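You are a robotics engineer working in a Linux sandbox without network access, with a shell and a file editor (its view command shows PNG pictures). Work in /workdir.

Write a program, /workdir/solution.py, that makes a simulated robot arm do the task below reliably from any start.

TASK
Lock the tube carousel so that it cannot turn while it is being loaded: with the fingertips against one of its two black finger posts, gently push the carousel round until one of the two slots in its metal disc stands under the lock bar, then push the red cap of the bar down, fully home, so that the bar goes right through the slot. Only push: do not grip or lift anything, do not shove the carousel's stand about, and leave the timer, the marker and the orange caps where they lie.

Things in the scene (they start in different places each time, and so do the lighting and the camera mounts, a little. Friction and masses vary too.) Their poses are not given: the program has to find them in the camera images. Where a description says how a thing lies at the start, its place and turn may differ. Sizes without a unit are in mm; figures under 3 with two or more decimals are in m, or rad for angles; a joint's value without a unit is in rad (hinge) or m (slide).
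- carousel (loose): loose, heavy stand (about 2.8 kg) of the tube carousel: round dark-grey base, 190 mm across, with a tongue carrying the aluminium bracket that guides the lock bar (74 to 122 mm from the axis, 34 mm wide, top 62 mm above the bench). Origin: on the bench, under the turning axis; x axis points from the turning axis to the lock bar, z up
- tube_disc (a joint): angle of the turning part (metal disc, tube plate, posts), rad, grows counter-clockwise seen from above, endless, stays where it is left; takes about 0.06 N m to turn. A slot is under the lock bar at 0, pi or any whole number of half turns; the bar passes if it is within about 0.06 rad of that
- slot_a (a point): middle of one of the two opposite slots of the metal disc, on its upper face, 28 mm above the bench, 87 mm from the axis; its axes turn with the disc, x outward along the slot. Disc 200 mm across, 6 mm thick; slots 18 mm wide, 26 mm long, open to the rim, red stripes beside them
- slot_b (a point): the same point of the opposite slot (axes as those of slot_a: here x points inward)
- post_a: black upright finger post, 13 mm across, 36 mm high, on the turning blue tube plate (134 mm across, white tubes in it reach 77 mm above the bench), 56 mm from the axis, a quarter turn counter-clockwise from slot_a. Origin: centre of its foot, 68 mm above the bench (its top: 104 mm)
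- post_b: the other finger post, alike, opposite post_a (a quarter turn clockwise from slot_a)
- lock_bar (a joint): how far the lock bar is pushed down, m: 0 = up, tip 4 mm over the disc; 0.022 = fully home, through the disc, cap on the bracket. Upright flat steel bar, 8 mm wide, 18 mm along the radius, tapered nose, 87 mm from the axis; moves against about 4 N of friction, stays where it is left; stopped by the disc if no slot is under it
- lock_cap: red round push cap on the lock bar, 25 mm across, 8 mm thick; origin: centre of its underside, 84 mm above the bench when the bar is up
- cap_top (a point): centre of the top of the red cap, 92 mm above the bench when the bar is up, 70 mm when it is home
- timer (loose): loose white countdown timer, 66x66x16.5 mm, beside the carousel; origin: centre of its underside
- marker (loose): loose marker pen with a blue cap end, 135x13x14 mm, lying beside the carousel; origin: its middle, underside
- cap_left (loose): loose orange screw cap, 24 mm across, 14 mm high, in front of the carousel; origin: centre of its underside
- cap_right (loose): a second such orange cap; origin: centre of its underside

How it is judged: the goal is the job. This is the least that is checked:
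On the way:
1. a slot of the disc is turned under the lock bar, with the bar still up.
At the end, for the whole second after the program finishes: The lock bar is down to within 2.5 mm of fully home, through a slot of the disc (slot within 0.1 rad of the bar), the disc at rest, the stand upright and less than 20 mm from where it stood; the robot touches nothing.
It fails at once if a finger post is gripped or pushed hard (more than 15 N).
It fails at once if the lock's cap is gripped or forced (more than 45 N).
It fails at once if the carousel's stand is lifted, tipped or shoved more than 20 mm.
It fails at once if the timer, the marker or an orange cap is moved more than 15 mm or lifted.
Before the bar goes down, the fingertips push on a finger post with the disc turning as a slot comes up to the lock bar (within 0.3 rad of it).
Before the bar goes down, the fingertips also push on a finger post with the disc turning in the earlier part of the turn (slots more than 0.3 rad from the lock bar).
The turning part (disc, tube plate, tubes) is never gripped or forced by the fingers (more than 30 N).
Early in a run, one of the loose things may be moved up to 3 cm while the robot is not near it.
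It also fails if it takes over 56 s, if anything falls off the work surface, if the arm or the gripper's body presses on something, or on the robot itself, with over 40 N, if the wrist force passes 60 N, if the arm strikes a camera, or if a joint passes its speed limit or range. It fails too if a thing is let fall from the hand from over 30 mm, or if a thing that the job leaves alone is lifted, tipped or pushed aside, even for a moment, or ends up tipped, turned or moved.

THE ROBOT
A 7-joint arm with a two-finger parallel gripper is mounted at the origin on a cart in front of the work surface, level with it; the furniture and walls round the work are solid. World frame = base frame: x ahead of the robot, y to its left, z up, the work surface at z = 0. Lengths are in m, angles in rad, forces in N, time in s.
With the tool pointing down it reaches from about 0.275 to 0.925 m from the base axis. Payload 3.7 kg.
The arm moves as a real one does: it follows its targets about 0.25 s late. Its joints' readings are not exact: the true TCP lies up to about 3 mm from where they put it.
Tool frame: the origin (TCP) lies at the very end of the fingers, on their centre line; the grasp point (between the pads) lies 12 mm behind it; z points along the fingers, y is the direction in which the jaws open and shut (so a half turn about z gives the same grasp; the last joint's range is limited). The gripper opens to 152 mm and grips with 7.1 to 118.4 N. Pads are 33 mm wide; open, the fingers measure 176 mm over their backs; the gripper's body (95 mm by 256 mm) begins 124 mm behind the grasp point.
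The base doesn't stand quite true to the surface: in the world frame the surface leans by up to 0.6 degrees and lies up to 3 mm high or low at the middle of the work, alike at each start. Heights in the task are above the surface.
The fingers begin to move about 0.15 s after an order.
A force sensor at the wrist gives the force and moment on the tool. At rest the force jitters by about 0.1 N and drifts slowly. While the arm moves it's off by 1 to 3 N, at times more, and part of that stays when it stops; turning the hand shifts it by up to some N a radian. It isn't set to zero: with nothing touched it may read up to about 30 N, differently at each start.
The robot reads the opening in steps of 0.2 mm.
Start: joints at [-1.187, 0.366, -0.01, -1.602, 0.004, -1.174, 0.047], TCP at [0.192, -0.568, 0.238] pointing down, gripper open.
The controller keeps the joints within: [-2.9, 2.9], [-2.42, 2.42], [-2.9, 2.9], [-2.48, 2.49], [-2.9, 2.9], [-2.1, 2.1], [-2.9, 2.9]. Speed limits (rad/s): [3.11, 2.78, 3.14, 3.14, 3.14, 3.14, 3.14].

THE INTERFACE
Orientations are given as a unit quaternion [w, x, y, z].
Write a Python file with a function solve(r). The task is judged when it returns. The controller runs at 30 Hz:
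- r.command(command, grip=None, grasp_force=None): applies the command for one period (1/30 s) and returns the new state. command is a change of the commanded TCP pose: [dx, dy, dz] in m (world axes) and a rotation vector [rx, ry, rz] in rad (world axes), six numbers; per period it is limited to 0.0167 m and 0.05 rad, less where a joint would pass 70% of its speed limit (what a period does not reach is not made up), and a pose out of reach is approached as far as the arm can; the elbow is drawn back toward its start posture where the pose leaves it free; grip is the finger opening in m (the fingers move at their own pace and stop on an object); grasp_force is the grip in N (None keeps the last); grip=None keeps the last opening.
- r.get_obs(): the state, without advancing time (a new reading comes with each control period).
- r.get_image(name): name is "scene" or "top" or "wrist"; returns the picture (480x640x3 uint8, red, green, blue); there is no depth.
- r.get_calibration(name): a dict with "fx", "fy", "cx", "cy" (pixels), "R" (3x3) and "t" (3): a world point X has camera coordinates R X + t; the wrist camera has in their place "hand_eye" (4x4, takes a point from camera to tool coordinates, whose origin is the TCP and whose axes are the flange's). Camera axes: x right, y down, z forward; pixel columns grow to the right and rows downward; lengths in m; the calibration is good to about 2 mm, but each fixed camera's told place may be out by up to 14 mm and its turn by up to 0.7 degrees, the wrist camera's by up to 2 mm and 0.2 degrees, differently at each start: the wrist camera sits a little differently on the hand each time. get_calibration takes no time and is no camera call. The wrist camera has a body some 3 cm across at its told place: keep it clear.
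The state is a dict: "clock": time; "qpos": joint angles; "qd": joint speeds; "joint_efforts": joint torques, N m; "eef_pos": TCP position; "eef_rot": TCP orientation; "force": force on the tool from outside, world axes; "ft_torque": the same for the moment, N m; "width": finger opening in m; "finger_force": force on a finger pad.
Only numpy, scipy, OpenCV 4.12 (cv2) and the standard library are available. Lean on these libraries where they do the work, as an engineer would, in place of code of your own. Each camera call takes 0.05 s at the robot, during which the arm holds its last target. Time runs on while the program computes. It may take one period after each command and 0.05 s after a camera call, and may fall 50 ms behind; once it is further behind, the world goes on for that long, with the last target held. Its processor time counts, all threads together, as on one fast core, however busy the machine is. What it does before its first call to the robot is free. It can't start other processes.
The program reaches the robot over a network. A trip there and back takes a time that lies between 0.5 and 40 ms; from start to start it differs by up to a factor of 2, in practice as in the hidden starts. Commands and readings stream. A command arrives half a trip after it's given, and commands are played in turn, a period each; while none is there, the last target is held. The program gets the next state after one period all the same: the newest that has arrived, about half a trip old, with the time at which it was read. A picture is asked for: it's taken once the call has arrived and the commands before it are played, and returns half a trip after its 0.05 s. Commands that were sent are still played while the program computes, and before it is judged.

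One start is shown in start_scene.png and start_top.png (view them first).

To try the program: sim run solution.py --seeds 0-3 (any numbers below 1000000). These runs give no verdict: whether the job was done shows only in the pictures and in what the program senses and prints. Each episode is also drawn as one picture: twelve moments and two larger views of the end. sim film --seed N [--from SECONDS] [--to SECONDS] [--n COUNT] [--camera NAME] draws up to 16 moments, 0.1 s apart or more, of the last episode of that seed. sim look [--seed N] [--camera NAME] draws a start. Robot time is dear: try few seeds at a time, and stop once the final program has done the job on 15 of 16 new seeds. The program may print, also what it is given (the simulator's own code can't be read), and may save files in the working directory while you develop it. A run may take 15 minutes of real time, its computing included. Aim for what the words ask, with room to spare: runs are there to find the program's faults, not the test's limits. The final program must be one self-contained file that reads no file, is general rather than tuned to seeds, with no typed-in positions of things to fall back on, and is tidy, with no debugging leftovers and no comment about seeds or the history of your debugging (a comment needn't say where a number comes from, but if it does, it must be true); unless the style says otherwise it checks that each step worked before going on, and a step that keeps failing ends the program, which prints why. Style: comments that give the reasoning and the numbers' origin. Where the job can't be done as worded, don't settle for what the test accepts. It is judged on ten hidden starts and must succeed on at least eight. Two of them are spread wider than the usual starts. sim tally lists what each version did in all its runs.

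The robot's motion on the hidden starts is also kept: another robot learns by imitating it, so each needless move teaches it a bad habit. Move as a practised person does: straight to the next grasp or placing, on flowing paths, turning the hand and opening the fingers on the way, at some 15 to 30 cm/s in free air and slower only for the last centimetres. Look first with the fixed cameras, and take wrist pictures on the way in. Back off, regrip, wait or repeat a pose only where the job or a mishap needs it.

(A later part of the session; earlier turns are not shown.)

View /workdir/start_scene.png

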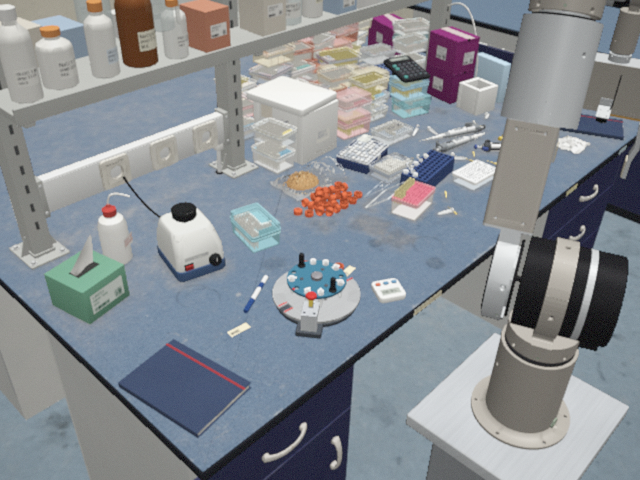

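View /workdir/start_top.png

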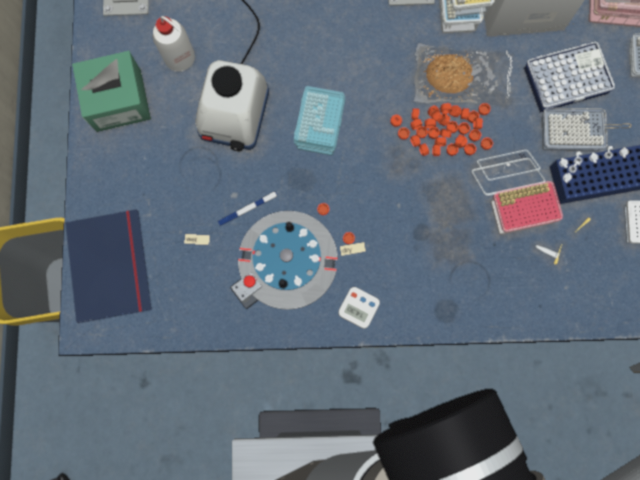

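```bash
cd /workdir; python3 - <<'E'
s=open('solution.py').read()
s=s.replace('''        self.velocity = np.zeros(4)

''','''        self.velocity = np.zeros(4)
        self.sent = [(self.clock, self.pose[3])]

''',1)
s=s.replace('''    def step(self, pose):
''','''    def yaw_to_come(self):
        """The turn that is commanded but, with the arm's lag, not yet made."""
        return self.pose[3] - np.interp(self.clock - ARM_LAG, *zip(*self.sent[-30:]))

    def step(self, pose):
''',1)
s=s.replace('''        self.pose, self.rotation = pose, rotation
''','''        self.pose, self.rotation = pose, rotation
        self.sent.append((self.clock, pose[3]))
''',1)
s=s.replace('''        clocks, yaws = [arm.clock - ARM_LAG], [arm.pose[3] - sense * rate * ARM_LAG]
''','')
s=s.replace('''            clocks.append(arm.clock)
            yaws.append(arm.pose[3])
            to_come = sense * (arm.pose[3] - np.interp(arm.clock - ARM_LAG, clocks, yaws))
            rate = np.clip(3 * (left - to_come), 0, min(SWEEP_RATE, rate + SWEEP_ACCEL * PERIOD))
''','''            wanted = 3 * (left - sense * arm.yaw_to_come())
            rate = np.clip(wanted, 0, min(SWEEP_RATE, rate + SWEEP_ACCEL * PERIOD))
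''')
open('solution.py','w').write(s)
E
cat > tail.py <<'E'

import pickle, time as _t
_solve=solve
def solve(r):
    np.set_printoptions(precision=4,suppress=True,linewidth=200)
    L=dict(steps=[],pics=[],marks=[]); J=[]
    st=Arm.step
    def step(s,p): st(s,p); L['steps'].append((p.copy(),s.states[-1]))
    Arm.step=step
    wp=Arm.wrist_picture
    def pic(s):
        im,f=wp(s); L['pics'].append((im,f,s.clock)); return im,f
    Arm.wrist_picture=pic
    lk=Job.look
    def look(s,*a,**k):
        f=lk(s,*a,**k); c=s.carousel
        print(f"  look t={s.arm.clock:.2f} tcp={f[:3,3]} c={c.centre} lock={c.lock:.3f} seen={c.cap_seen} mis={c.misalignment:.3f} bias={s.sense*wrap(c.slot+np.pi/2-pushed_post(c.centre,f,s.sense),np.pi):.3f}")
        return f
    Job.look=look
    for n in ('survey','approach','push_post','cross_to_cap','press_cap','lift_clear','choose_push'):
        def mk(n,g):
            def w(s,*a):
                if not J: J.append(s)
                x=g(s,*a); L['marks'].append((n,s.arm.clock))
                ex=''
                if n=='survey': ex=f"{s.carousel} {s.carousel.misalignment:.3f}"
                if n=='choose_push': ex=f"sense {s.sense} yaw {x:.2f} near={np.cos(x+np.pi+s.sense*.5-s.carousel.lock)>0}"
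                if n=='press_cap': ex=f"short {s.arm.position[2]-s.carousel.centre[2]-CAP_HOME_Z:.4f}"
                print(n,round(s.arm.clock,2),ex); return x
            return w
        setattr(Job,n,mk(n,getattr(Job,n)))
    if 'HOOK' in globals(): HOOK()
    _solve(r)
    j=J[0]
    for _ in range(10): j.arm.step(j.arm.pose)
    im,f=j.arm.wrist_picture()
    L['car']=vars(j.carousel); L['wc']=r.get_calibration('wrist')
    q=np.array([o['qpos'] for p,o in L['steps']]); print('j7 range',q[:,6].min().round(2),q[:,6].max().round(2))
    name='d/run_%d.pkl'%(_t.time()*10%1e6); pickle.dump(L,open(name,'wb')); print(name)
E
cat > show.py <<'E'
import pickle,sys,cv2,numpy as np,glob,os
np.set_printoptions(precision=4,suppress=True,linewidth=200)
f=sorted(glob.glob('d/run_*.pkl'),key=os.path.getmtime)[int(sys.argv[1])]
L=pickle.load(open(f,'rb')); t0,t1,k=map(float,sys.argv[2:5]); pp=None
for i,(p,o) in enumerate(L['steps']):
    v=0 if pp is None else np.linalg.norm(p[:3]-pp[:3])*30; pp=p
    if t0<=o['clock']<=t1 and i%k==0: print(f"{o['clock']:.2f}",p,f"v={v:.3f}",((o['eef_pos']-p[:3])*1e3).round(1),f"z={o['eef_pos'][2]:.4f}",(o['force']-L['steps'][0][1]['force']).round(1),round(o['finger_force'],1),round(o['width'],4))
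im=[p[0][...,::-1] for p in L['pics']]; im+=[im[0]*0]*(-len(im)%3)
cv2.imwrite('m.png',np.vstack([np.hstack(im[i:i+3])[:360] for i in range(0,len(im),3)]))
E
cat solution.py tail.py > dbg.py; sim run dbg.py --seeds 0; python3 show.py -1 0 99 2
```

View /workdir/m.png

```text
seed 0: ran (17.24 s)
  peaks (forces smoothed over 0.04 s; joint_speed as a share of its limit): {'wrist_N': 36.47, 'joint_speed': 0.42}
  printed:
    survey 0.0 Carousel(centre=array([0.5197, 0.0851, 0.    ]), lock=np.float64(-2.12034264460949), slot=np.float64(0.11344640137963143), cap_seen=True) 0.908
    choose_push 0.0 sense 1 yaw -1.99 near=False
    Attempt failed: the wrist camera does not show the carousel.
    lift_clear 3.1 
    choose_push 3.1 sense 1 yaw -1.99 near=False
      look t=3.25 tcp=[0.5078 0.0729 0.1862] c=[0.513  0.088  0.0016] lock=-2.111 seen=True mis=0.904 bias=0.153
      look t=4.08 tcp=[0.5356 0.128  0.15  ] c=[0.5128 0.088  0.0003] lock=-2.109 seen=True mis=0.906 bias=0.273
    approach 4.08 
      look t=6.04 tcp=[0.4937 0.133  0.0856] c=[0.512  0.0883 0.0015] lock=-2.109 seen=True mis=0.299 bias=-0.009
      look t=6.53 tcp=[0.4849 0.1295 0.0858] c=[0.5118 0.0882 0.0016] lock=-2.109 seen=True mis=0.112 bias=-0.012
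      look t=7.20 tcp=[0.4834 0.1222 0.0906] c=[0.5115 0.0882 0.0016] lock=-2.107 seen=True mis=0.000 bias=-0.009
    push_post 7.2 
      look t=7.83 tcp=[0.4847 0.1251 0.1062] c=[0.5118 0.0882 0.0016] lock=-2.109 seen=True mis=-0.036 bias=0.085
    Attempt failed: the slot stands -0.036 rad from the bar.
    lift_clear 8.06 
    choose_push 8.06 sense -1 yaw 0.03 near=True
      look t=8.15 tcp=[0.4847 0.1184 0.1269] c=[0.5118 0.0883 0.0016] lock=-2.109 seen=True mis=-0.036 bias=-0.726
      look t=9.38 tcp=[0.4696 0.0938 0.1329] c=[0.5108 0.0875 0.0015] lock=-2.102 seen=True mis=-0.034 bias=0.006
    approach 9.38 
      look t=10.64 tcp=[0.4609 0.0905 0.0906] c=[0.511  0.0874 0.0017] lock=-2.104 seen=True mis=-0.032 bias=0.084
      look t=10.73 tcp=[0.4628 0.0921 0.0912] c=[0.511  0.0875 0.0017] lock=-2.105 seen=True mis=-0.032 bias=0.047
      look t=10.87 tcp=[0.4647 0.0937 0.0917] c=[0.511  0.0875 0.0017] lock=-2.106 seen=True mis=-0.033 bias=0.012
      look t=11.36 tcp=[0.4662 0.0949 0.0921] c=[0.511  0.0875 0.0016] lock=-2.106 seen=True mis=-0.025 bias=-0.011
      look t=12.02 tcp=[0.4663 0.0959 0.0923] c=[0.511  0.0875 0.0017] lock=-2.107 seen=True mis=-0.004 bias=-0.010
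    push_post 12.02 
      look t=12.65 tcp=[0.4633 0.0934 0.1065] c=[0.5111 0.0873 0.0027] lock=-2.105 seen=True mis=0.002 bias=0.055
    cross_to_cap 13.25 
    press_cap 14.88 short -0.0005
    lift_clear 15.55 
    Locked: the bar is home through a slot.
    j7 range 0.05 2.35
    d/run_147339.pkl
seed 0 drawn, picture: /workdir/pics/film_3_0.png
1 run
0.09 [ 0.1922 -0.5673  0.2378 -1.2456] v=0.000 [-0.3 -0.6  0. ] z=0.2378 [0. 0. 0.] 0.0 0.1525
0.16 [ 0.1937 -0.5643  0.2377 -1.2488] v=0.060 [-1.8 -3.6  0.1] z=0.2378 [-0.   0.2 -0.3] 0.0 0.1525
0.23 [ 0.1964 -0.559   0.2375 -1.2546] v=0.100 [-4.5 -9.   0.2] z=0.2378 [ 0.2  0.1 -0.3] 0.0 0.1522
0.29 [ 0.2003 -0.5512  0.2374 -1.2629] v=0.140 [ -8.3 -16.7   0.5] z=0.2379 [ 0.  -0.5 -1.4] 0.0 0.1434
0.36 [ 0.2053 -0.5411  0.2371 -1.2738] v=0.180 [-12.1 -26.3   1.8] z=0.2389 [-1.1 -0.7  0.8] 0.0 0.1298
0.42 [ 0.2116 -0.5286  0.2368 -1.2873] v=0.220 [-15.7 -35.    2.1] z=0.2389 [-1.5 -1.6  0.8] 0.0 0.1152
0.49 [ 0.219  -0.5136  0.2364 -1.3034] v=0.260 [-19.7 -42.8   2.1] z=0.2385 [-0.1 -0.4 -0.1] 0.0 0.1001
0.56 [ 0.2273 -0.4969  0.236  -1.3213] v=0.280 [-24.  -50.3   2.3] z=0.2383 [-1.3  0.5 -1.5] 0.0 0.0851
0.62 [ 0.2357 -0.4802  0.2356 -1.3393] v=0.280 [-27.  -56.1   2.6] z=0.2382 [-1.7 -0.4 -1. ] 0.0 0.07
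0.69 [ 0.244  -0.4635  0.2352 -1.3573] v=0.280 [-28.7 -60.    2.9] z=0.2381 [-1.8  0.1 -0.4] 0.0 0.055
0.76 [ 0.2523 -0.4468  0.2347 -1.3753] v=0.280 [-29.5 -62.3   3.3] z=0.2380 [-2.9 -2.2  1. ] 0.0 0.0399
0.82 [ 0.2607 -0.4301  0.2343 -1.3932] v=0.280 [-29.7 -63.6   3.5] z=0.2378 [-1.3 -0.8  0.1] 0.0 0.0249
0.89 [ 0.269  -0.4134  0.2339 -1.4112] v=0.280 [-29.7 -64.2   3.7] z=0.2376 [-0.6 -1.2 -2. ] 0.0 0.01
0.96 [ 0.2773 -0.3967  0.2335 -1.4292] v=0.280 [-29.7 -64.6   3.9] z=0.2374 [-1.  -1.2 -0.7] 0.0 0.0041
1.02 [ 0.2856 -0.38    0.2331 -1.4472] v=0.280 [-30.1 -64.9   4. ] z=0.2370 [ 2.9  1.2 -0.2] 0.0 0.0024
1.09 [ 0.294  -0.3633  0.2327 -1.4651] v=0.280 [-30.9 -65.2   4. ] z=0.2367 [ 0.2  0.1 -0.2] 0.0 0.0022
1.16 [ 0.3023 -0.3466  0.2322 -1.4831] v=0.280 [-31.9 -65.6   4.1] z=0.2363 [ 0.4  0.  -0.2] 0.0 0.0019
1.23 [ 0.3106 -0.3299  0.2318 -1.5011] v=0.280 [-32.1 -65.7   4. ] z=0.2359 [ 0.8  0.  -0.4] 0.0 0.0019
1.29 [ 0.3189 -0.3132  0.2314 -1.5191] v=0.280 [-31.7 -65.5   4. ] z=0.2354 [-1.2 -0.9 -0.3] 0.0 0.0019
1.36 [ 0.3273 -0.2965  0.231  -1.537 ] v=0.280 [-31.3 -65.2   3.9] z=0.2349 [ 0.5  2.7 -1.7] 0.0 0.0019
1.43 [ 0.3356 -0.2798  0.2306 -1.555 ] v=0.280 [-30.9 -64.9   3.8] z=0.2344 [ 0.9 -0.6 -2.3] 0.0 0.0019
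1.49 [ 0.3439 -0.2631  0.2302 -1.573 ] v=0.280 [-30.8 -64.9   3.8] z=0.2340 [1.2 0.7 0.1] 0.0 0.0019
1.56 [ 0.3523 -0.2464  0.2297 -1.591 ] v=0.280 [-30.9 -65.1   3.8] z=0.2336 [-0.6  0.8  0.2] 0.0 0.0019
1.62 [ 0.3606 -0.2297  0.2293 -1.609 ] v=0.280 [-30.8 -65.2   3.8] z=0.2331 [1.1 1.3 1.3] 0.0 0.0019
1.69 [ 0.3689 -0.213   0.2289 -1.6269] v=0.280 [-30.8 -65.2   3.8] z=0.2327 [ 0.7 -0.9 -1. ] 0.0 0.0019
1.76 [ 0.3772 -0.1963  0.2284 -1.6449] v=0.280 [-30.7 -65.2   3.9] z=0.2323 [ 0.4  0.7 -1.6] 0.0 0.0019
1.82 [ 0.3856 -0.1796  0.2277 -1.6629] v=0.280 [-30.7 -65.3   4.1] z=0.2318 [1.  0.1 0. ] 0.0 0.0019
1.89 [ 0.3939 -0.1629  0.2269 -1.6808] v=0.280 [-30.7 -65.4   4.5] z=0.2314 [ 2.7 -0.1  0.2] 0.0 0.0019
1.96 [ 0.4022 -0.1463  0.226  -1.6988] v=0.280 [-30.6 -65.4   4.9] z=0.2309 [ 2.4 -1.7 -0.5] 0.0 0.0019
2.02 [ 0.4105 -0.1296  0.2249 -1.7167] v=0.280 [-30.6 -65.5   5.4] z=0.2303 [ 2.2  0.1 -1. ] 0.0 0.0019
2.09 [ 0.4188 -0.1129  0.2236 -1.7347] v=0.280 [-30.6 -65.6   6. ] z=0.2296 [ 1.1  0.  -0.4] 0.0 0.0019
2.16 [ 0.4271 -0.0963  0.2221 -1.7526] v=0.280 [-30.5 -65.6   6.9] z=0.2290 [ 0.1 -0.1 -1.2] 0.0 0.0019
2.23 [ 0.4354 -0.0796  0.2204 -1.7705] v=0.280 [-30.3 -65.7   8.5] z=0.2289 [ 0.5 -1.1  0.5] 0.0 0.0019
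2.29 [ 0.4437 -0.063   0.2185 -1.7884] v=0.280 [-30.7 -65.7  10.5] z=0.2289 [2.4 0.5 1.1] 0.0 0.0019
2.36 [ 0.452  -0.0464  0.2163 -1.8063] v=0.280 [-32.1 -65.5  11.7] z=0.2279 [ 0.6  0.  -0. ] 0.0 0.0019
2.42 [ 0.4602 -0.0299  0.2137 -1.8241] v=0.280 [-34.3 -65.3  11.7] z=0.2255 [ 1.5 -0.2 -1. ] 0.0 0.0019
2.49 [ 0.4685 -0.0134  0.2109 -1.8418] v=0.280 [-36.1 -65.2  12. ] z=0.2228 [-0.8 -0.4 -1.5] 0.0 0.0019
2.56 [ 0.4767  0.0031  0.2075 -1.8595] v=0.280 [-36.2 -65.4  13.1] z=0.2207 [ 1.1 -0.6  0.6] 0.0 0.0019
2.62 [ 0.4848  0.0194  0.2037 -1.8771] v=0.280 [-35.9 -65.5  14.7] z=0.2184 [ 1.7 -1.2 -0.2] 0.0 0.0019
2.69 [ 0.4929  0.0357  0.1993 -1.8946] v=0.280 [-35.7 -65.5  16.5] z=0.2159 [ 0.5 -0.7 -0.4] 0.0 0.0019
2.76 [ 0.5009  0.0517  0.1942 -1.9119] v=0.280 [-35.4 -65.4  18.8] z=0.2130 [ 3.   1.4 -1.7] 0.0 0.0019
2.83 [ 0.5088  0.0675  0.1881 -1.9289] v=0.280 [-35.  -65.   21.5] z=0.2096 [1.1 0.2 0.4] 0.0 0.0019
2.89 [ 0.5164  0.0829  0.1808 -1.9454] v=0.280 [-34.4 -64.4  24.9] z=0.2057 [ 1.5 -2.4  1. ] 0.0 0.0019
3.13 [ 0.5167  0.0834  0.1807 -1.946 ] v=0.020 [-11.4 -16.    7.8] z=0.1884 [ 2.1  0.8 -1.2] 0.0 0.0019
3.32 [ 0.5179  0.0865  0.1801 -1.9487] v=0.060 [-5.7 -7.8  4.5] z=0.1846 [ 2.3 -1.4 -0.3] 0.0 0.0019
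3.38 [ 0.5198  0.0921  0.179  -1.9529] v=0.100 [ -5.8 -11.3   4.8] z=0.1838 [ 1.4 -1.3 -0.6] 0.0 0.0019
3.45 [ 0.5223  0.1003  0.1776 -1.9588] v=0.140 [ -6.9 -16.8   5.5] z=0.1831 [ 0.9 -1.6  0.5] 0.0 0.0019
3.52 [ 0.5249  0.1089  0.176  -1.9649] v=0.126 [ -8.  -21.5   6.2] z=0.1821 [ 1.7 -0.5 -0.8] 0.0 0.0019
3.58 [ 0.5269  0.1154  0.1732 -1.9695] v=0.109 [ -8.  -23.5   7.8] z=0.1810 [ 1.3 -1.6 -0.2] 0.0 0.0019
3.65 [ 0.5285  0.1208  0.168  -1.9733] v=0.120 [ -7.3 -23.3  11.5] z=0.1795 [ 0.9 -1.3 -0.8] 0.0 0.0019
3.72 [ 0.5298  0.1252  0.1597 -1.9764] v=0.152 [ -6.4 -21.3  17.8] z=0.1775 [ 1.3 -1.3 -0. ] 0.0 0.0019
3.78 [ 0.5308  0.1284  0.148  -1.9786] v=0.192 [ -5.2 -18.   26.5] z=0.1745 [ 1.9 -1.2  1.4] 0.0 0.0019
3.85 [ 0.5312  0.1297  0.1374 -1.9796] v=0.151 [ -3.7 -13.5  32.4] z=0.1698 [ 2.5 -0.8  1.3] 0.0 0.0019
3.92 [ 0.5313  0.1301  0.1293 -1.9799] v=0.111 [-1.4 -8.8 34. ] z=0.1633 [ 1.5 -0.2 -0.8] 0.0 0.0019
3.98 [ 0.5313  0.1302  0.1239 -1.9799] v=0.071 [ 2.4 -4.4 32.2] z=0.1561 [ 0.6 -0.   0.8] 0.0 0.0019
4.12 [ 0.5313  0.1302  0.1216 -1.9799] v=0.060 [ 3.8 -0.6 17.7] z=0.1393 [ 2.6 -1.5 -0.9] 0.0 0.0019
4.18 [ 0.5313  0.1302  0.1176 -1.9799] v=0.060 [ 2.2 -0.6 15.1] z=0.1327 [ 1.7 -1.9 -1.4] 0.0 0.0019
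4.25 [ 0.5312  0.1302  0.1136 -1.9799] v=0.060 [ 1.6 -0.6 14.8] z=0.1284 [ 1.9 -1.6 -0.1] 0.0 0.0019
4.32 [ 0.5311  0.1302  0.1096 -1.9799] v=0.060 [ 1.6 -0.7 15.4] z=0.1250 [ 1.8 -0.7 -0.5] 0.0 0.0019
4.38 [ 0.5311  0.1303  0.1056 -1.9799] v=0.060 [ 1.7 -0.9 16.1] z=0.1217 [ 0.5 -0.4 -0.4] 0.0 0.0019
4.45 [ 0.5311  0.1303  0.1016 -1.9799] v=0.060 [ 1.6 -1.2 16.3] z=0.1179 [ 2.1 -0.4 -0.8] 0.0 0.0019
4.52 [ 0.531   0.1303  0.0976 -1.978 ] v=0.060 [ 1.6 -1.6 16.3] z=0.1139 [ 1.7 -0.9 -0.4] 0.0 0.0019
4.58 [ 0.5305  0.1305  0.0939 -1.9655] v=0.053 [ 2.  -2.1 15.9] z=0.1098 [ 1.9 -1.  -0.4] 0.0 0.0019
4.65 [ 0.5297  0.1308  0.0918 -1.9464] v=0.028 [ 2.8 -2.7 13.9] z=0.1057 [ 2.  -1.  -0.6] 0.0 0.0019
4.72 [ 0.5288  0.1311  0.0908 -1.9274] v=0.018 [ 3.1 -2.8 10.7] z=0.1016 [ 1.5 -1.1 -0.1] 0.0 0.0019
4.78 [ 0.528   0.1314  0.0904 -1.9083] v=0.014 [ 3.1 -2.5  7.5] z=0.0980 [ 1.3 -1.4 -0.9] 0.0 0.0019
4.85 [ 0.5274  0.1317  0.0903 -1.8927] v=0.008 [ 2.8 -2.3  4.9] z=0.0952 [ 1.8 -1.5 -1. ] 0.0 0.0019
4.92 [ 0.5269  0.1318  0.0903 -1.8833] v=0.009 [ 2.5 -1.9  3.2] z=0.0934 [ 2.  -0.6 -0.4] 0.0 0.0019
4.98 [ 0.5259  0.1321  0.0903 -1.8601] v=0.018 [ 2.8 -1.8  2.2] z=0.0925 [ 2.  -0.8 -0.3] 0.0 0.0019
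5.05 [ 0.5243  0.1326  0.0903 -1.8235] v=0.028 [ 3.8 -1.9  1.6] z=0.0919 [ 1.5 -0.9 -0.2] 0.0 0.0019
5.12 [ 0.5221  0.1331  0.0903 -1.7736] v=0.037 [ 5.4 -2.1  1.1] z=0.0914 [ 0.9 -0.7 -0.4] 0.0 0.0019
5.18 [ 0.5194  0.1336  0.0903 -1.7136] v=0.041 [ 6.9 -2.5  0.3] z=0.0906 [ 1.3 -1.7 -0.3] 0.0 0.0019
5.25 [ 0.5166  0.1339  0.0903 -1.6536] v=0.041 [ 7.8 -3.4 -0.8] z=0.0895 [ 1.7 -2.   0.4] 0.0 0.0019
5.32 [ 0.5139  0.134   0.0903 -1.5936] v=0.041 [ 7.9 -3.9 -2.4] z=0.0879 [ 5.8 -2.7  1.2] 2.4 0.0019
5.38 [ 0.5111  0.134   0.0903 -1.5336] v=0.041 [ 7.7 -2.3 -4. ] z=0.0863 [ 3.4 -2.5  1.4] 1.1 0.0019
5.45 [ 0.5083  0.1338  0.0903 -1.4736] v=0.041 [ 6.7  0.1 -4.9] z=0.0854 [ 1.6 -1.4  0.4] 0.7 0.0019
5.52 [ 0.5056  0.1335  0.0903 -1.4136] v=0.041 [ 6.4  1.4 -5.1] z=0.0851 [ 1.5 -2.6  1. ] 0.8 0.0019
5.58 [ 0.5029  0.133   0.0903 -1.3536] v=0.041 [ 6.5  2.3 -5.1] z=0.0852 [ 2.1 -1.7 -0.2] 0.9 0.0019
5.65 [ 0.5002  0.1323  0.0903 -1.2936] v=0.041 [ 6.6  3.  -5. ] z=0.0853 [ 1.9 -1.6 -0.3] 0.9 0.0019
5.72 [ 0.4976  0.1315  0.0903 -1.2336] v=0.041 [ 6.5  3.6 -4.9] z=0.0853 [ 3.3 -2.9 -0.1] 0.9 0.0019
5.78 [ 0.4953  0.1306  0.0903 -1.1813] v=0.034 [ 6.1  4.2 -4.9] z=0.0854 [ 2.9 -2.6 -0.1] 0.9 0.0019
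5.85 [ 0.4935  0.1298  0.0903 -1.1382] v=0.028 [ 5.3  4.5 -4.8] z=0.0855 [ 2.8 -1.4 -1.1] 0.9 0.0019
5.92 [ 0.492   0.1291  0.0903 -1.1024] v=0.024 [ 4.2  4.6 -4.8] z=0.0855 [ 2.7 -1.7 -0. ] 0.9 0.0019
5.98 [ 0.4908  0.1284  0.0903 -1.0722] v=0.020 [ 3.1  4.6 -4.7] z=0.0856 [ 2.6 -0.2  0. ] 0.8 0.0019
6.11 [ 0.4895  0.1277  0.0903 -1.0396] v=0.021 [ 0.9  4.1 -4.6] z=0.0857 [ 1.7 -0.1 -0.8] 0.8 0.0019
6.17 [ 0.4884  0.1271  0.0903 -1.0125] v=0.018 [ 0.6  4.2 -4.6] z=0.0857 [ 1.2 -0.7  0.1] 0.8 0.0019
6.24 [ 0.4875  0.1265  0.0903 -0.9894] v=0.015 [ 0.5  4.2 -4.6] z=0.0857 [ 0.9 -0.3 -0.4] 0.8 0.0019
6.31 [ 0.4868  0.126   0.0903 -0.9709] v=0.012 [ 0.1  4.2 -4.6] z=0.0857 [ 0.5 -0.7 -0.3] 0.7 0.0019
6.38 [ 0.4863  0.1257  0.0903 -0.9576] v=0.009 [-0.3  4.2 -4.5] z=0.0857 [ 2.1 -0.3 -0.7] 0.8 0.0019
6.44 [ 0.4859  0.1253  0.0903 -0.9452] v=0.008 [-0.6  4.3 -4.5] z=0.0858 [ 1.  -0.2 -1.1] 0.8 0.0019
6.57 [ 0.4854  0.125   0.0903 -0.9317] v=0.010 [-1.   4.1 -4.4] z=0.0858 [-1.2  1.9 -1.4] 0.6 0.0019
6.63 [ 0.4849  0.1246  0.0903 -0.919 ] v=0.008 [-0.8  3.1 -3.9] z=0.0863 [-0.8  1.7 -1.1] 0.5 0.0019
6.70 [ 0.4846  0.1244  0.0903 -0.9098] v=0.006 [-0.2  1.7 -2.9] z=0.0874 [ 0.6  1.7 -0.6] 0.5 0.0019
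6.77 [ 0.4843  0.1242  0.0903 -0.9031] v=0.004 [ 0.4  0.1 -1.7] z=0.0886 [-0.8  1.4 -1.3] 0.5 0.0019
6.83 [ 0.4842  0.1241  0.0903 -0.8992] v=0.002 [ 0.9 -1.3 -0.7] z=0.0896 [-0.7  0.3 -0.4] 0.4 0.0019
6.90 [ 0.4841  0.124   0.0903 -0.8963] v=0.002 [ 1.1 -1.5 -0.1] z=0.0902 [-0.6  1.2 -0.3] 0.6 0.0019
6.97 [ 0.4839  0.1239  0.0903 -0.8922] v=0.003 [ 1.1 -1.4  0.2] z=0.0905 [ 0.2  0.7 -1.3] 0.7 0.0019
7.03 [ 0.4838  0.1238  0.0903 -0.8887] v=0.002 [ 0.8 -1.5  0.3] z=0.0906 [ 1.5 -0.6 -0.9] 0.8 0.0019
7.10 [ 0.4837  0.1237  0.0903 -0.8866] v=0.001 [ 0.2 -1.5  0.3] z=0.0906 [1.1 0.4 0. ] 0.8 0.0019
7.23 [ 0.4838  0.1238  0.0906 -0.8895] v=0.009 [-1.2 -1.5  0. ] z=0.0906 [ 1.3  0.8 -0.5] 0.8 0.0019
7.30 [ 0.4841  0.1242  0.0919 -0.9054] v=0.026 [-2.2 -2.  -1.3] z=0.0906 [ 1.3 -0.  -0.7] 0.8 0.0019
7.37 [ 0.4848  0.125   0.0941 -0.9325] v=0.039 [-3.3 -2.8 -3.5] z=0.0906 [ 1.7  0.1 -0.4] 0.8 0.0019
7.43 [ 0.4852  0.1256  0.097  -0.9526] v=0.051 [-4.2 -3.1 -6.2] z=0.0908 [-1.9  0.  -1. ] 0.0 0.0019
7.50 [ 0.4856  0.1261  0.1029 -0.9687] v=0.099 [ -2.9  -2.5 -10.9] z=0.0920 [-0.5  0.7 -0.4] 0.0 0.0019
7.57 [ 0.4857  0.1263  0.1108 -0.9758] v=0.120 [ -1.8  -2.  -16.9] z=0.0939 [-0.4  0.8 -0.9] 0.0 0.0019
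7.63 [ 0.4857  0.1261  0.1167 -0.9762] v=0.078 [ -1.6  -1.4 -20.5] z=0.0962 [-0.9  0.5 -1.7] 0.0 0.0019
7.70 [ 0.4853  0.1237  0.1211 -0.9743] v=0.079 [ -1.2   1.2 -21.2] z=0.0999 [-1.   0.8 -1.9] 0.0 0.0019
7.77 [ 0.4844  0.1182  0.125  -0.9699] v=0.113 [  0.3   6.9 -19.6] z=0.1054 [-1.1  1.1 -0.5] 0.0 0.0019
7.89 [ 0.4844  0.1182  0.127  -0.9699] v=0.040 [  1.    5.2 -10.8] z=0.1163 [-0.1  1.3  0.9] 0.0 0.0019
7.96 [ 0.4844  0.1182  0.1312 -0.9699] v=0.066 [  0.9   3.3 -10.6] z=0.1206 [-1.1  0.2  0.2] 0.0 0.0019
8.03 [ 0.4844  0.1182  0.1333 -0.9699] v=0.023 [ 0.6  1.6 -9.5] z=0.1238 [-0.9  0.3 -0.7] 0.0 0.0019
8.09 [ 0.4844  0.1181  0.1336 -0.9667] v=0.003 [ 0.4  0.4 -7.1] z=0.1265 [-0.9  0.6  0.2] 0.0 0.0019
8.22 [ 0.4841  0.1176  0.1336 -0.9509] v=0.010 [ 0.7  0.1 -2.5] z=0.1311 [-1.3  0.4  0.4] 0.0 0.0019
8.28 [ 0.4835  0.1167  0.1336 -0.9223] v=0.017 [ 1.2  0.9 -1.1] z=0.1325 [-0.7  0.2 -0. ] 0.0 0.0019
8.35 [ 0.4828  0.1154  0.1335 -0.881 ] v=0.024 [ 1.8  2.1 -0.3] z=0.1333 [-1.4 -0.5  0.6] 0.0 0.0019
8.42 [ 0.4818  0.1137  0.1334 -0.8271] v=0.031 [2.5 3.4 0.2] z=0.1336 [-1.4 -0.2  0.1] 0.0 0.0019
8.48 [ 0.4805  0.1116  0.1333 -0.7604] v=0.038 [3.8 5.5 0.8] z=0.1341 [-1.  -0.2  0.2] 0.0 0.0019
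8.55 [ 0.4791  0.1092  0.1332 -0.681 ] v=0.045 [5.6 8.1 1.8] z=0.1350 [-0.9  0.3 -0.8] 0.0 0.0019
8.62 [ 0.4774  0.1064  0.1331 -0.5921] v=0.049 [7.8 9.9 3. ] z=0.1361 [-1.3 -1.6 -1.2] 0.0 0.0019
8.68 [ 0.4758  0.1036  0.1329 -0.5033] v=0.049 [ 9.7 11.4  4.2] z=0.1371 [-0.8 -0.5 -0.8] 0.0 0.0019
8.75 [ 0.4741  0.1008  0.1328 -0.4144] v=0.049 [ 9.6 12.7  4.4] z=0.1372 [0.2 0.8 0.2] 0.0 0.0019
8.82 [ 0.4725  0.098   0.1325 -0.3255] v=0.049 [ 8.7 13.7  4.5] z=0.1370 [-1.7  0.8 -1.6] 0.0 0.0019
8.88 [ 0.4708  0.0953  0.132  -0.2379] v=0.048 [ 7.7 14.3  4.8] z=0.1368 [-2.5  1.  -1.1] 0.0 0.0019
8.95 [ 0.4694  0.0929  0.1313 -0.1612] v=0.042 [ 7.4 13.9  5.4] z=0.1366 [-4.4 -1.5 -0.9] 0.0 0.0019
9.02 [ 0.4682  0.0909  0.1303 -0.0972] v=0.036 [ 7.2 13.2  6. ] z=0.1364 [-2.7 -0.6  0.4] 0.0 0.0019
9.08 [ 0.4673  0.0893  0.1292 -0.0459] v=0.032 [ 6.6 12.1  6.8] z=0.1360 [-3.9 -1.6  0.8] 0.0 0.0019
9.15 [ 0.4666  0.088   0.1279 -0.0074] v=0.028 [ 6.  10.9  7.5] z=0.1354 [-1.9 -0.6  0.4] 0.0 0.0019
9.22 [0.4661 0.0872 0.1264 0.0185] v=0.026 [5.2 9.5 8.3] z=0.1347 [-3.4 -2.1 -1. ] 0.0 0.0019
9.28 [0.4658 0.0868 0.1244 0.0328] v=0.036 [4.4 8.1 9.3] z=0.1337 [-2.6 -1.3  0.1] 0.0 0.0019
9.42 [0.4657 0.0867 0.1216 0.0364] v=0.060 [3.2 5.9 9.9] z=0.1315 [-3.2 -1.6  0. ] 0.0 0.0019
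9.48 [0.4655 0.0864 0.1177 0.0394] v=0.060 [ 3.2  6.2 13.1] z=0.1308 [-3.1 -1.5 -0. ] 0.0 0.0019
9.55 [0.4651 0.086  0.1137 0.0391] v=0.060 [ 3.8  6.6 16.2] z=0.1299 [-2.8 -0.7 -0.4] 0.0 0.0019
9.62 [0.465  0.0859 0.1097 0.0385] v=0.060 [ 4.3  6.3 18.7] z=0.1285 [-2.1 -0.4  1.2] 0.0 0.0019
9.68 [0.4649 0.0858 0.1057 0.0383] v=0.060 [ 4.1  4.6 19.9] z=0.1256 [-2.6 -1.2  0.9] 0.0 0.0019
9.75 [0.4649 0.0858 0.1017 0.0382] v=0.060 [ 3.3  1.8 19.5] z=0.1213 [-3.  -2.6  0.1] 0.0 0.0019
9.82 [0.4649 0.086  0.0977 0.0342] v=0.060 [ 2.4 -0.6 18.5] z=0.1162 [-2.6 -1.7 -0.5] 0.0 0.0019
9.88 [0.4649 0.0867 0.0943 0.0184] v=0.044 [ 1.7 -2.4 16.7] z=0.1111 [-3.6 -2.1 -0.4] 0.0 0.0019
9.95 [ 0.4649  0.0876  0.0927 -0.0007] v=0.024 [ 1.1 -3.6 13.6] z=0.1063 [-3.4 -1.2 -0.6] 0.0 0.0019
10.02 [ 0.4649  0.0884  0.0919 -0.0197] v=0.016 [ 0.8 -4.4 10.1] z=0.1020 [-3.8 -0.6 -1.6] 0.0 0.0019
10.08 [ 0.4649  0.0893  0.0916 -0.0388] v=0.014 [ 0.7 -5.   7. ] z=0.0985 [-2.7 -0.5 -0.7] 0.0 0.0019
10.15 [ 0.4649  0.0899  0.0915 -0.0509] v=0.006 [ 0.7 -5.2  4.6] z=0.0961 [-2.7 -0.2 -1.1] 0.0 0.0019
10.22 [ 0.4649  0.0902  0.0915 -0.0584] v=0.009 [ 0.5 -4.8  2.9] z=0.0944 [-3.7 -0.9 -0.6] 0.0 0.0019
10.28 [ 0.465   0.0913  0.0915 -0.0816] v=0.018 [-0.5 -4.7  1.7] z=0.0932 [-3.1 -1.6 -0.5] 0.0 0.0019
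10.35 [ 0.4651  0.0925  0.0915 -0.107 ] v=0.017 [-1.5 -4.9  0.9] z=0.0924 [-2.9 -1.9 -0.5] 0.0 0.0019
10.42 [ 0.4652  0.0934  0.0915 -0.1274] v=0.013 [-2.7 -5.1  0.2] z=0.0917 [-2.9 -0.7  0.3] 0.0 0.0019
10.48 [ 0.4653  0.0941  0.0915 -0.1426] v=0.010 [-4.2 -5.1 -0.6] z=0.0910 [-2.2 -0.9 -0.1] 0.0 0.0019
10.55 [ 0.4654  0.0947  0.0915 -0.1556] v=0.009 [-5.1 -4.9 -1. ] z=0.0905 [-2.9 -1.1 -0. ] 0.0 0.0019
10.68 [ 0.4654  0.095   0.0915 -0.1619] v=0.000 [-2.8 -2.9 -0.4] z=0.0911 [-2.3 -1.3  0.9] 0.0 0.0019
10.80 [ 0.4654  0.095   0.0915 -0.1624] v=0.000 [-0.9 -1.4  0.2] z=0.0917 [-3.3 -1.3  0.1] 0.0 0.0019
10.93 [ 0.4655  0.0952  0.0915 -0.1683] v=0.004 [-0.1 -1.   0.4] z=0.0920 [-2.7 -1.  -0.5] 0.0 0.0019
11.00 [ 0.4655  0.0954  0.0915 -0.172 ] v=0.002 [ 0.1 -1.   0.6] z=0.0921 [-2.5 -0.8 -0.7] 0.0 0.0019
11.07 [ 0.4655  0.0955  0.0915 -0.1744] v=0.001 [ 0.2 -1.1  0.6] z=0.0921 [-3.5 -1.4 -0.7] 0.4 0.0019
11.13 [ 0.4655  0.0956  0.0915 -0.1763] v=0.001 [ 0.2 -1.1  0.6] z=0.0921 [-4.  -2.  -0.3] 0.5 0.0019
11.20 [ 0.4656  0.0957  0.0915 -0.178 ] v=0.001 [ 0.4 -1.1  0.6] z=0.0921 [-4.2 -1.4 -0.9] 0.5 0.0019
11.27 [ 0.4656  0.0957  0.0915 -0.1795] v=0.001 [ 0.5 -0.9  0.6] z=0.0921 [-4.2 -1.7 -0.6] 0.5 0.0019
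11.39 [ 0.4656  0.0959  0.0915 -0.1826] v=0.004 [ 0.7 -0.7  0.6] z=0.0921 [-4.2 -1.7 -0.7] 0.5 0.0019
11.46 [ 0.4656  0.0961  0.0915 -0.1866] v=0.003 [ 0.8 -0.8  0.6] z=0.0922 [-3.7 -1.8 -0.9] 0.5 0.0019
11.53 [ 0.4657  0.0962  0.0915 -0.1897] v=0.002 [ 0.8 -0.8  0.7] z=0.0922 [-4.1 -1.7 -1.1] 0.5 0.0019
11.59 [ 0.4657  0.0963  0.0915 -0.1918] v=0.001 [ 0.9 -0.7  0.7] z=0.0922 [-3.4 -1.2 -0.9] 0.5 0.0019
11.66 [ 0.4657  0.0964  0.0915 -0.1933] v=0.001 [ 0.8 -0.8  0.7] z=0.0923 [-2.8 -2.1 -1.2] 0.6 0.0019
11.72 [ 0.4657  0.0964  0.0915 -0.195 ] v=0.001 [ 0.7 -0.8  0.8] z=0.0923 [-2.4 -2.3 -1.3] 0.6 0.0019
11.79 [ 0.4657  0.0965  0.0915 -0.197 ] v=0.001 [ 0.7 -0.9  0.8] z=0.0923 [-2.  -2.4 -1.7] 0.7 0.0019
11.86 [ 0.4657  0.0966  0.0915 -0.1989] v=0.001 [ 0.6 -0.9  0.8] z=0.0923 [-2.1 -2.4 -1. ] 0.7 0.0019
11.93 [ 0.4657  0.0967  0.0915 -0.2004] v=0.001 [ 0.6 -0.9  0.8] z=0.0923 [-1.6 -2.6 -0.9] 0.7 0.0019
12.05 [ 0.4657  0.0966  0.0918 -0.1982] v=0.009 [ 0.5 -0.6  0.5] z=0.0923 [-1.6 -2.4 -1. ] 0.7 0.0019
12.12 [ 0.4657  0.0959  0.0929 -0.1823] v=0.024 [ 0.5  0.2 -0.6] z=0.0923 [-1.3 -2.4 -0.5] 0.7 0.0019
12.18 [ 0.4655  0.0946  0.0948 -0.1551] v=0.036 [ 0.5  1.5 -2.4] z=0.0924 [-1.6 -1.9 -0.8] 0.5 0.0019
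12.25 [ 0.4654  0.0937  0.0974 -0.1354] v=0.046 [ 0.1  2.3 -4.9] z=0.0924 [-2.5 -0.1 -0.3] 0.0 0.0019
12.32 [ 0.4653  0.093   0.103  -0.1189] v=0.096 [ -0.5   2.9 -10.5] z=0.0925 [-2.5 -0.2 -0.6] 0.0 0.0019
12.38 [ 0.4653  0.0926  0.1112 -0.1116] v=0.129 [ -1.5   3.  -18.5] z=0.0927 [-3.2 -0.3 -0.4] 0.0 0.0019
12.45 [ 0.4653  0.0923  0.1176 -0.1114] v=0.088 [ -2.7   2.8 -23.6] z=0.0940 [-3.9 -0.4 -1.1] 0.0 0.0019
12.52 [ 0.4653  0.0898  0.1225 -0.1142] v=0.085 [ -3.    4.5 -24.3] z=0.0983 [-3.1  0.3 -1.6] 0.0 0.0019
12.58 [ 0.4654  0.0844  0.1266 -0.1203] v=0.110 [ -2.4   9.2 -21.8] z=0.1048 [-2.7 -0.1 -0.7] 0.0 0.0019
12.72 [ 0.4656  0.0756  0.1296 -0.1302] v=0.150 [ -0.6  16.  -11.8] z=0.1179 [-3.3 -1.4  0.3] 0.0 0.0019
12.78 [ 0.4657  0.0637  0.1313 -0.1435] v=0.190 [-0.2 26.1 -9. ] z=0.1223 [-3.3  0.   0.6] 0.0 0.0019
12.85 [ 0.466   0.0491  0.1316 -0.16  ] v=0.229 [-0.3 37.6 -6.2] z=0.1254 [-3.5  0.8  0.3] 0.0 0.0019
12.92 [ 0.4662  0.036   0.1302 -0.1748] v=0.188 [-0.2 43.6 -2.4] z=0.1279 [-2.9  0.3 -0.5] 0.0 0.0019
12.98 [ 0.4663  0.0261  0.127  -0.186 ] v=0.147 [ 0.2 42.6  2.7] z=0.1297 [-2.7 -0.9  0.8] 0.0 0.0019
13.05 [ 0.4665  0.0192  0.1224 -0.1937] v=0.118 [ 0.5 37.1  8.1] z=0.1305 [-2.8 -1.6  0.6] 0.0 0.0019
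13.12 [ 0.4665  0.015   0.1165 -0.1985] v=0.110 [ 0.7 29.5 14.2] z=0.1307 [-3.4 -0.4  0.5] 0.0 0.0019
13.18 [ 0.4666  0.013   0.1097 -0.2007] v=0.101 [ 0.9 21.1 21.2] z=0.1309 [-4.4 -1.4  0.1] 0.0 0.0019
13.25 [ 0.4666  0.0127  0.1057 -0.201 ] v=0.040 [ 4.2 13.5 24.5] z=0.1302 [-2.4 -1.5  1.3] 0.0 0.0019
13.32 [ 0.4666  0.0127  0.1017 -0.201 ] v=0.060 [ 6.1  7.9 24.5] z=0.1261 [-1.6 -2.2  1. ] 0.0 0.0019
13.38 [ 0.4666  0.0127  0.0977 -0.201 ] v=0.060 [ 4.7  4.2 22. ] z=0.1197 [-2.2 -1.5 -0.8] 0.0 0.0019
13.45 [ 0.4666  0.0127  0.0937 -0.201 ] v=0.060 [ 2.9  2.1 19.5] z=0.1131 [-3.2  0.   0.8] 0.0 0.0019
13.52 [ 0.4666  0.0127  0.0898 -0.201 ] v=0.057 [ 1.7  1.1 17.6] z=0.1074 [-3.5  0.4 -0.4] 0.0 0.0019
13.58 [ 0.4666  0.0127  0.0865 -0.201 ] v=0.046 [ 1.1  0.6 15.8] z=0.1024 [-2.6 -1.  -0.5] 0.0 0.0019
13.65 [ 0.4666  0.0127  0.0839 -0.201 ] v=0.037 [ 0.8  0.4 14. ] z=0.0979 [-3.3 -1.1 -0.9] 0.0 0.0019
13.72 [ 0.4666  0.0127  0.0818 -0.201 ] v=0.030 [ 0.5  0.2 12.2] z=0.0939 [-3.2  0.   3.1] 1.9 0.0019
13.78 [ 0.4666  0.0127  0.08   -0.201 ] v=0.025 [ 0.6  0.2 10.5] z=0.0905 [-2.9  0.   4. ] 1.9 0.0019
13.85 [ 0.4666  0.0127  0.0786 -0.201 ] v=0.020 [0.5 0.1 8.9] z=0.0875 [-3.2  0.5  3.9] 1.8 0.0019
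13.92 [ 0.4666  0.0127  0.0775 -0.201 ] v=0.016 [0.5 0.1 7.5] z=0.0850 [-3.4  0.4  3.3] 1.8 0.0019
13.98 [ 0.4666  0.0127  0.0766 -0.201 ] v=0.013 [0.5 0.1 6.3] z=0.0829 [-3.2  1.3  4.5] 1.8 0.0019
14.05 [ 0.4666  0.0127  0.0758 -0.201 ] v=0.011 [0.4 0.  5.3] z=0.0811 [-2.7  2.2  3.3] 1.8 0.0019
14.12 [ 0.4666  0.0127  0.0752 -0.201 ] v=0.009 [ 0.4 -0.   4.5] z=0.0797 [-2.2  2.   3.6] 1.7 0.0019
14.18 [ 0.4666  0.0127  0.0747 -0.201 ] v=0.008 [ 0.4 -0.   3.8] z=0.0785 [-2.3  2.8  3.6] 1.7 0.0019
14.25 [ 0.4666  0.0127  0.0742 -0.201 ] v=0.008 [ 0.4 -0.1  3.4] z=0.0776 [-2.2  2.8  3.5] 1.7 0.0019
14.32 [ 0.4666  0.0127  0.0736 -0.201 ] v=0.008 [ 0.4 -0.3  3.2] z=0.0768 [-2.5  3.   3.6] 1.7 0.0019
14.38 [ 0.4666  0.0127  0.0731 -0.201 ] v=0.008 [ 0.3 -0.5  3. ] z=0.0761 [-2.1  2.4  3.3] 1.8 0.0019
14.45 [ 0.4666  0.0127  0.0726 -0.201 ] v=0.008 [ 0.3 -0.6  2.9] z=0.0755 [-2.2  2.9  3.2] 1.8 0.0019
14.52 [ 0.4666  0.0127  0.072  -0.201 ] v=0.008 [ 0.3 -0.8  2.8] z=0.0749 [-2.1  3.1  3.6] 1.8 0.0019
14.58 [ 0.4666  0.0127  0.0715 -0.201 ] v=0.008 [ 0.2 -0.9  2.8] z=0.0743 [-2.   3.1  2.9] 1.8 0.0019
14.65 [ 0.4666  0.0127  0.071  -0.201 ] v=0.008 [ 0.2 -1.   2.8] z=0.0737 [-2.2  2.8  3.2] 1.8 0.0019
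14.72 [ 0.4666  0.0127  0.0704 -0.201 ] v=0.008 [ 0.2 -1.2  2.7] z=0.0732 [-2.1  2.9  3.1] 1.8 0.0019
14.78 [ 0.4666  0.0127  0.0699 -0.201 ] v=0.008 [ 0.2 -1.2  2.7] z=0.0726 [-2.1  3.4  3.4] 1.8 0.0022
14.85 [ 0.4666  0.0127  0.0694 -0.201 ] v=0.008 [ 0.2 -1.3  2.9] z=0.0722 [-3.4  4.5 17.1] 8.9 0.0022
14.92 [ 0.4666  0.0127  0.0698 -0.201 ] v=0.020 [ 0.3 -1.4  2.3] z=0.0721 [-4.4  5.4 26.7] 13.6 0.0022
14.98 [ 0.4666  0.0127  0.0731 -0.201 ] v=0.060 [ 0.4 -1.5 -1.1] z=0.0720 [-5.7  6.5 33.8] 17.2 0.0022
15.05 [ 0.4666  0.0127  0.0791 -0.201 ] v=0.100 [ 0.4 -1.5 -7.1] z=0.0720 [-5.6  7.1 35.8] 18.0 0.0022
15.12 [ 0.4666  0.0127  0.0878 -0.201 ] v=0.140 [  0.4  -1.7 -15.8] z=0.0720 [-5.2  8.5 34.7] 17.6 0.0022
15.18 [ 0.4666  0.0127  0.0991 -0.201 ] v=0.180 [  0.1  -1.8 -27.1] z=0.0720 [-1.8 11.  30.3] 15.4 0.0022
15.25 [ 0.4666  0.0127  0.1115 -0.201 ] v=0.176 [ -2.3  -2.4 -38.6] z=0.0729 [-1.4 -1.7 -2.4] 0.0 0.0022
15.32 [ 0.4666  0.0127  0.1212 -0.201 ] v=0.136 [ -7.9  -3.5 -44.1] z=0.0772 [-5.3 -1.4 -3.3] 0.0 0.0019
15.38 [ 0.4666  0.0127  0.1283 -0.201 ] v=0.096 [ -8.3  -3.6 -42.5] z=0.0858 [-2.9 -2.  -0.6] 0.0 0.0019
15.45 [ 0.4666  0.0127  0.1327 -0.201 ] v=0.056 [ -7.   -2.9 -36.7] z=0.0960 [-1.8  1.   0.8] 0.0 0.0019
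15.52 [ 0.4666  0.0127  0.1345 -0.201 ] v=0.020 [ -6.1  -2.8 -29. ] z=0.1056 [-3.6 -0.9  0.6] 0.0 0.0019
15.58 [ 0.4666  0.0127  0.1347 -0.201 ] v=0.000 [ -5.4  -2.8 -20.7] z=0.1139 [-2.8 -2.2  0.2] 0.0 0.0019
15.65 [ 0.4666  0.0127  0.1347 -0.201 ] v=0.000 [ -4.1  -2.7 -13.6] z=0.1211 [-1.5 -2.1 -0. ] 0.0 0.0019
15.72 [ 0.4666  0.0127  0.1347 -0.201 ] v=0.000 [-2.6 -2.1 -8.2] z=0.1264 [-1.8 -0.5  1.5] 0.0 0.0019
15.78 [ 0.4666  0.0127  0.1347 -0.201 ] v=0.000 [-1.7 -1.5 -4.8] z=0.1298 [-2.  -0.1  0.1] 0.0 0.0019
15.85 [ 0.4666  0.0127  0.1347 -0.201 ] v=0.000 [-1.2 -1.1 -2.8] z=0.1318 [-2.8 -0.5  0. ] 0.0 0.0019
```

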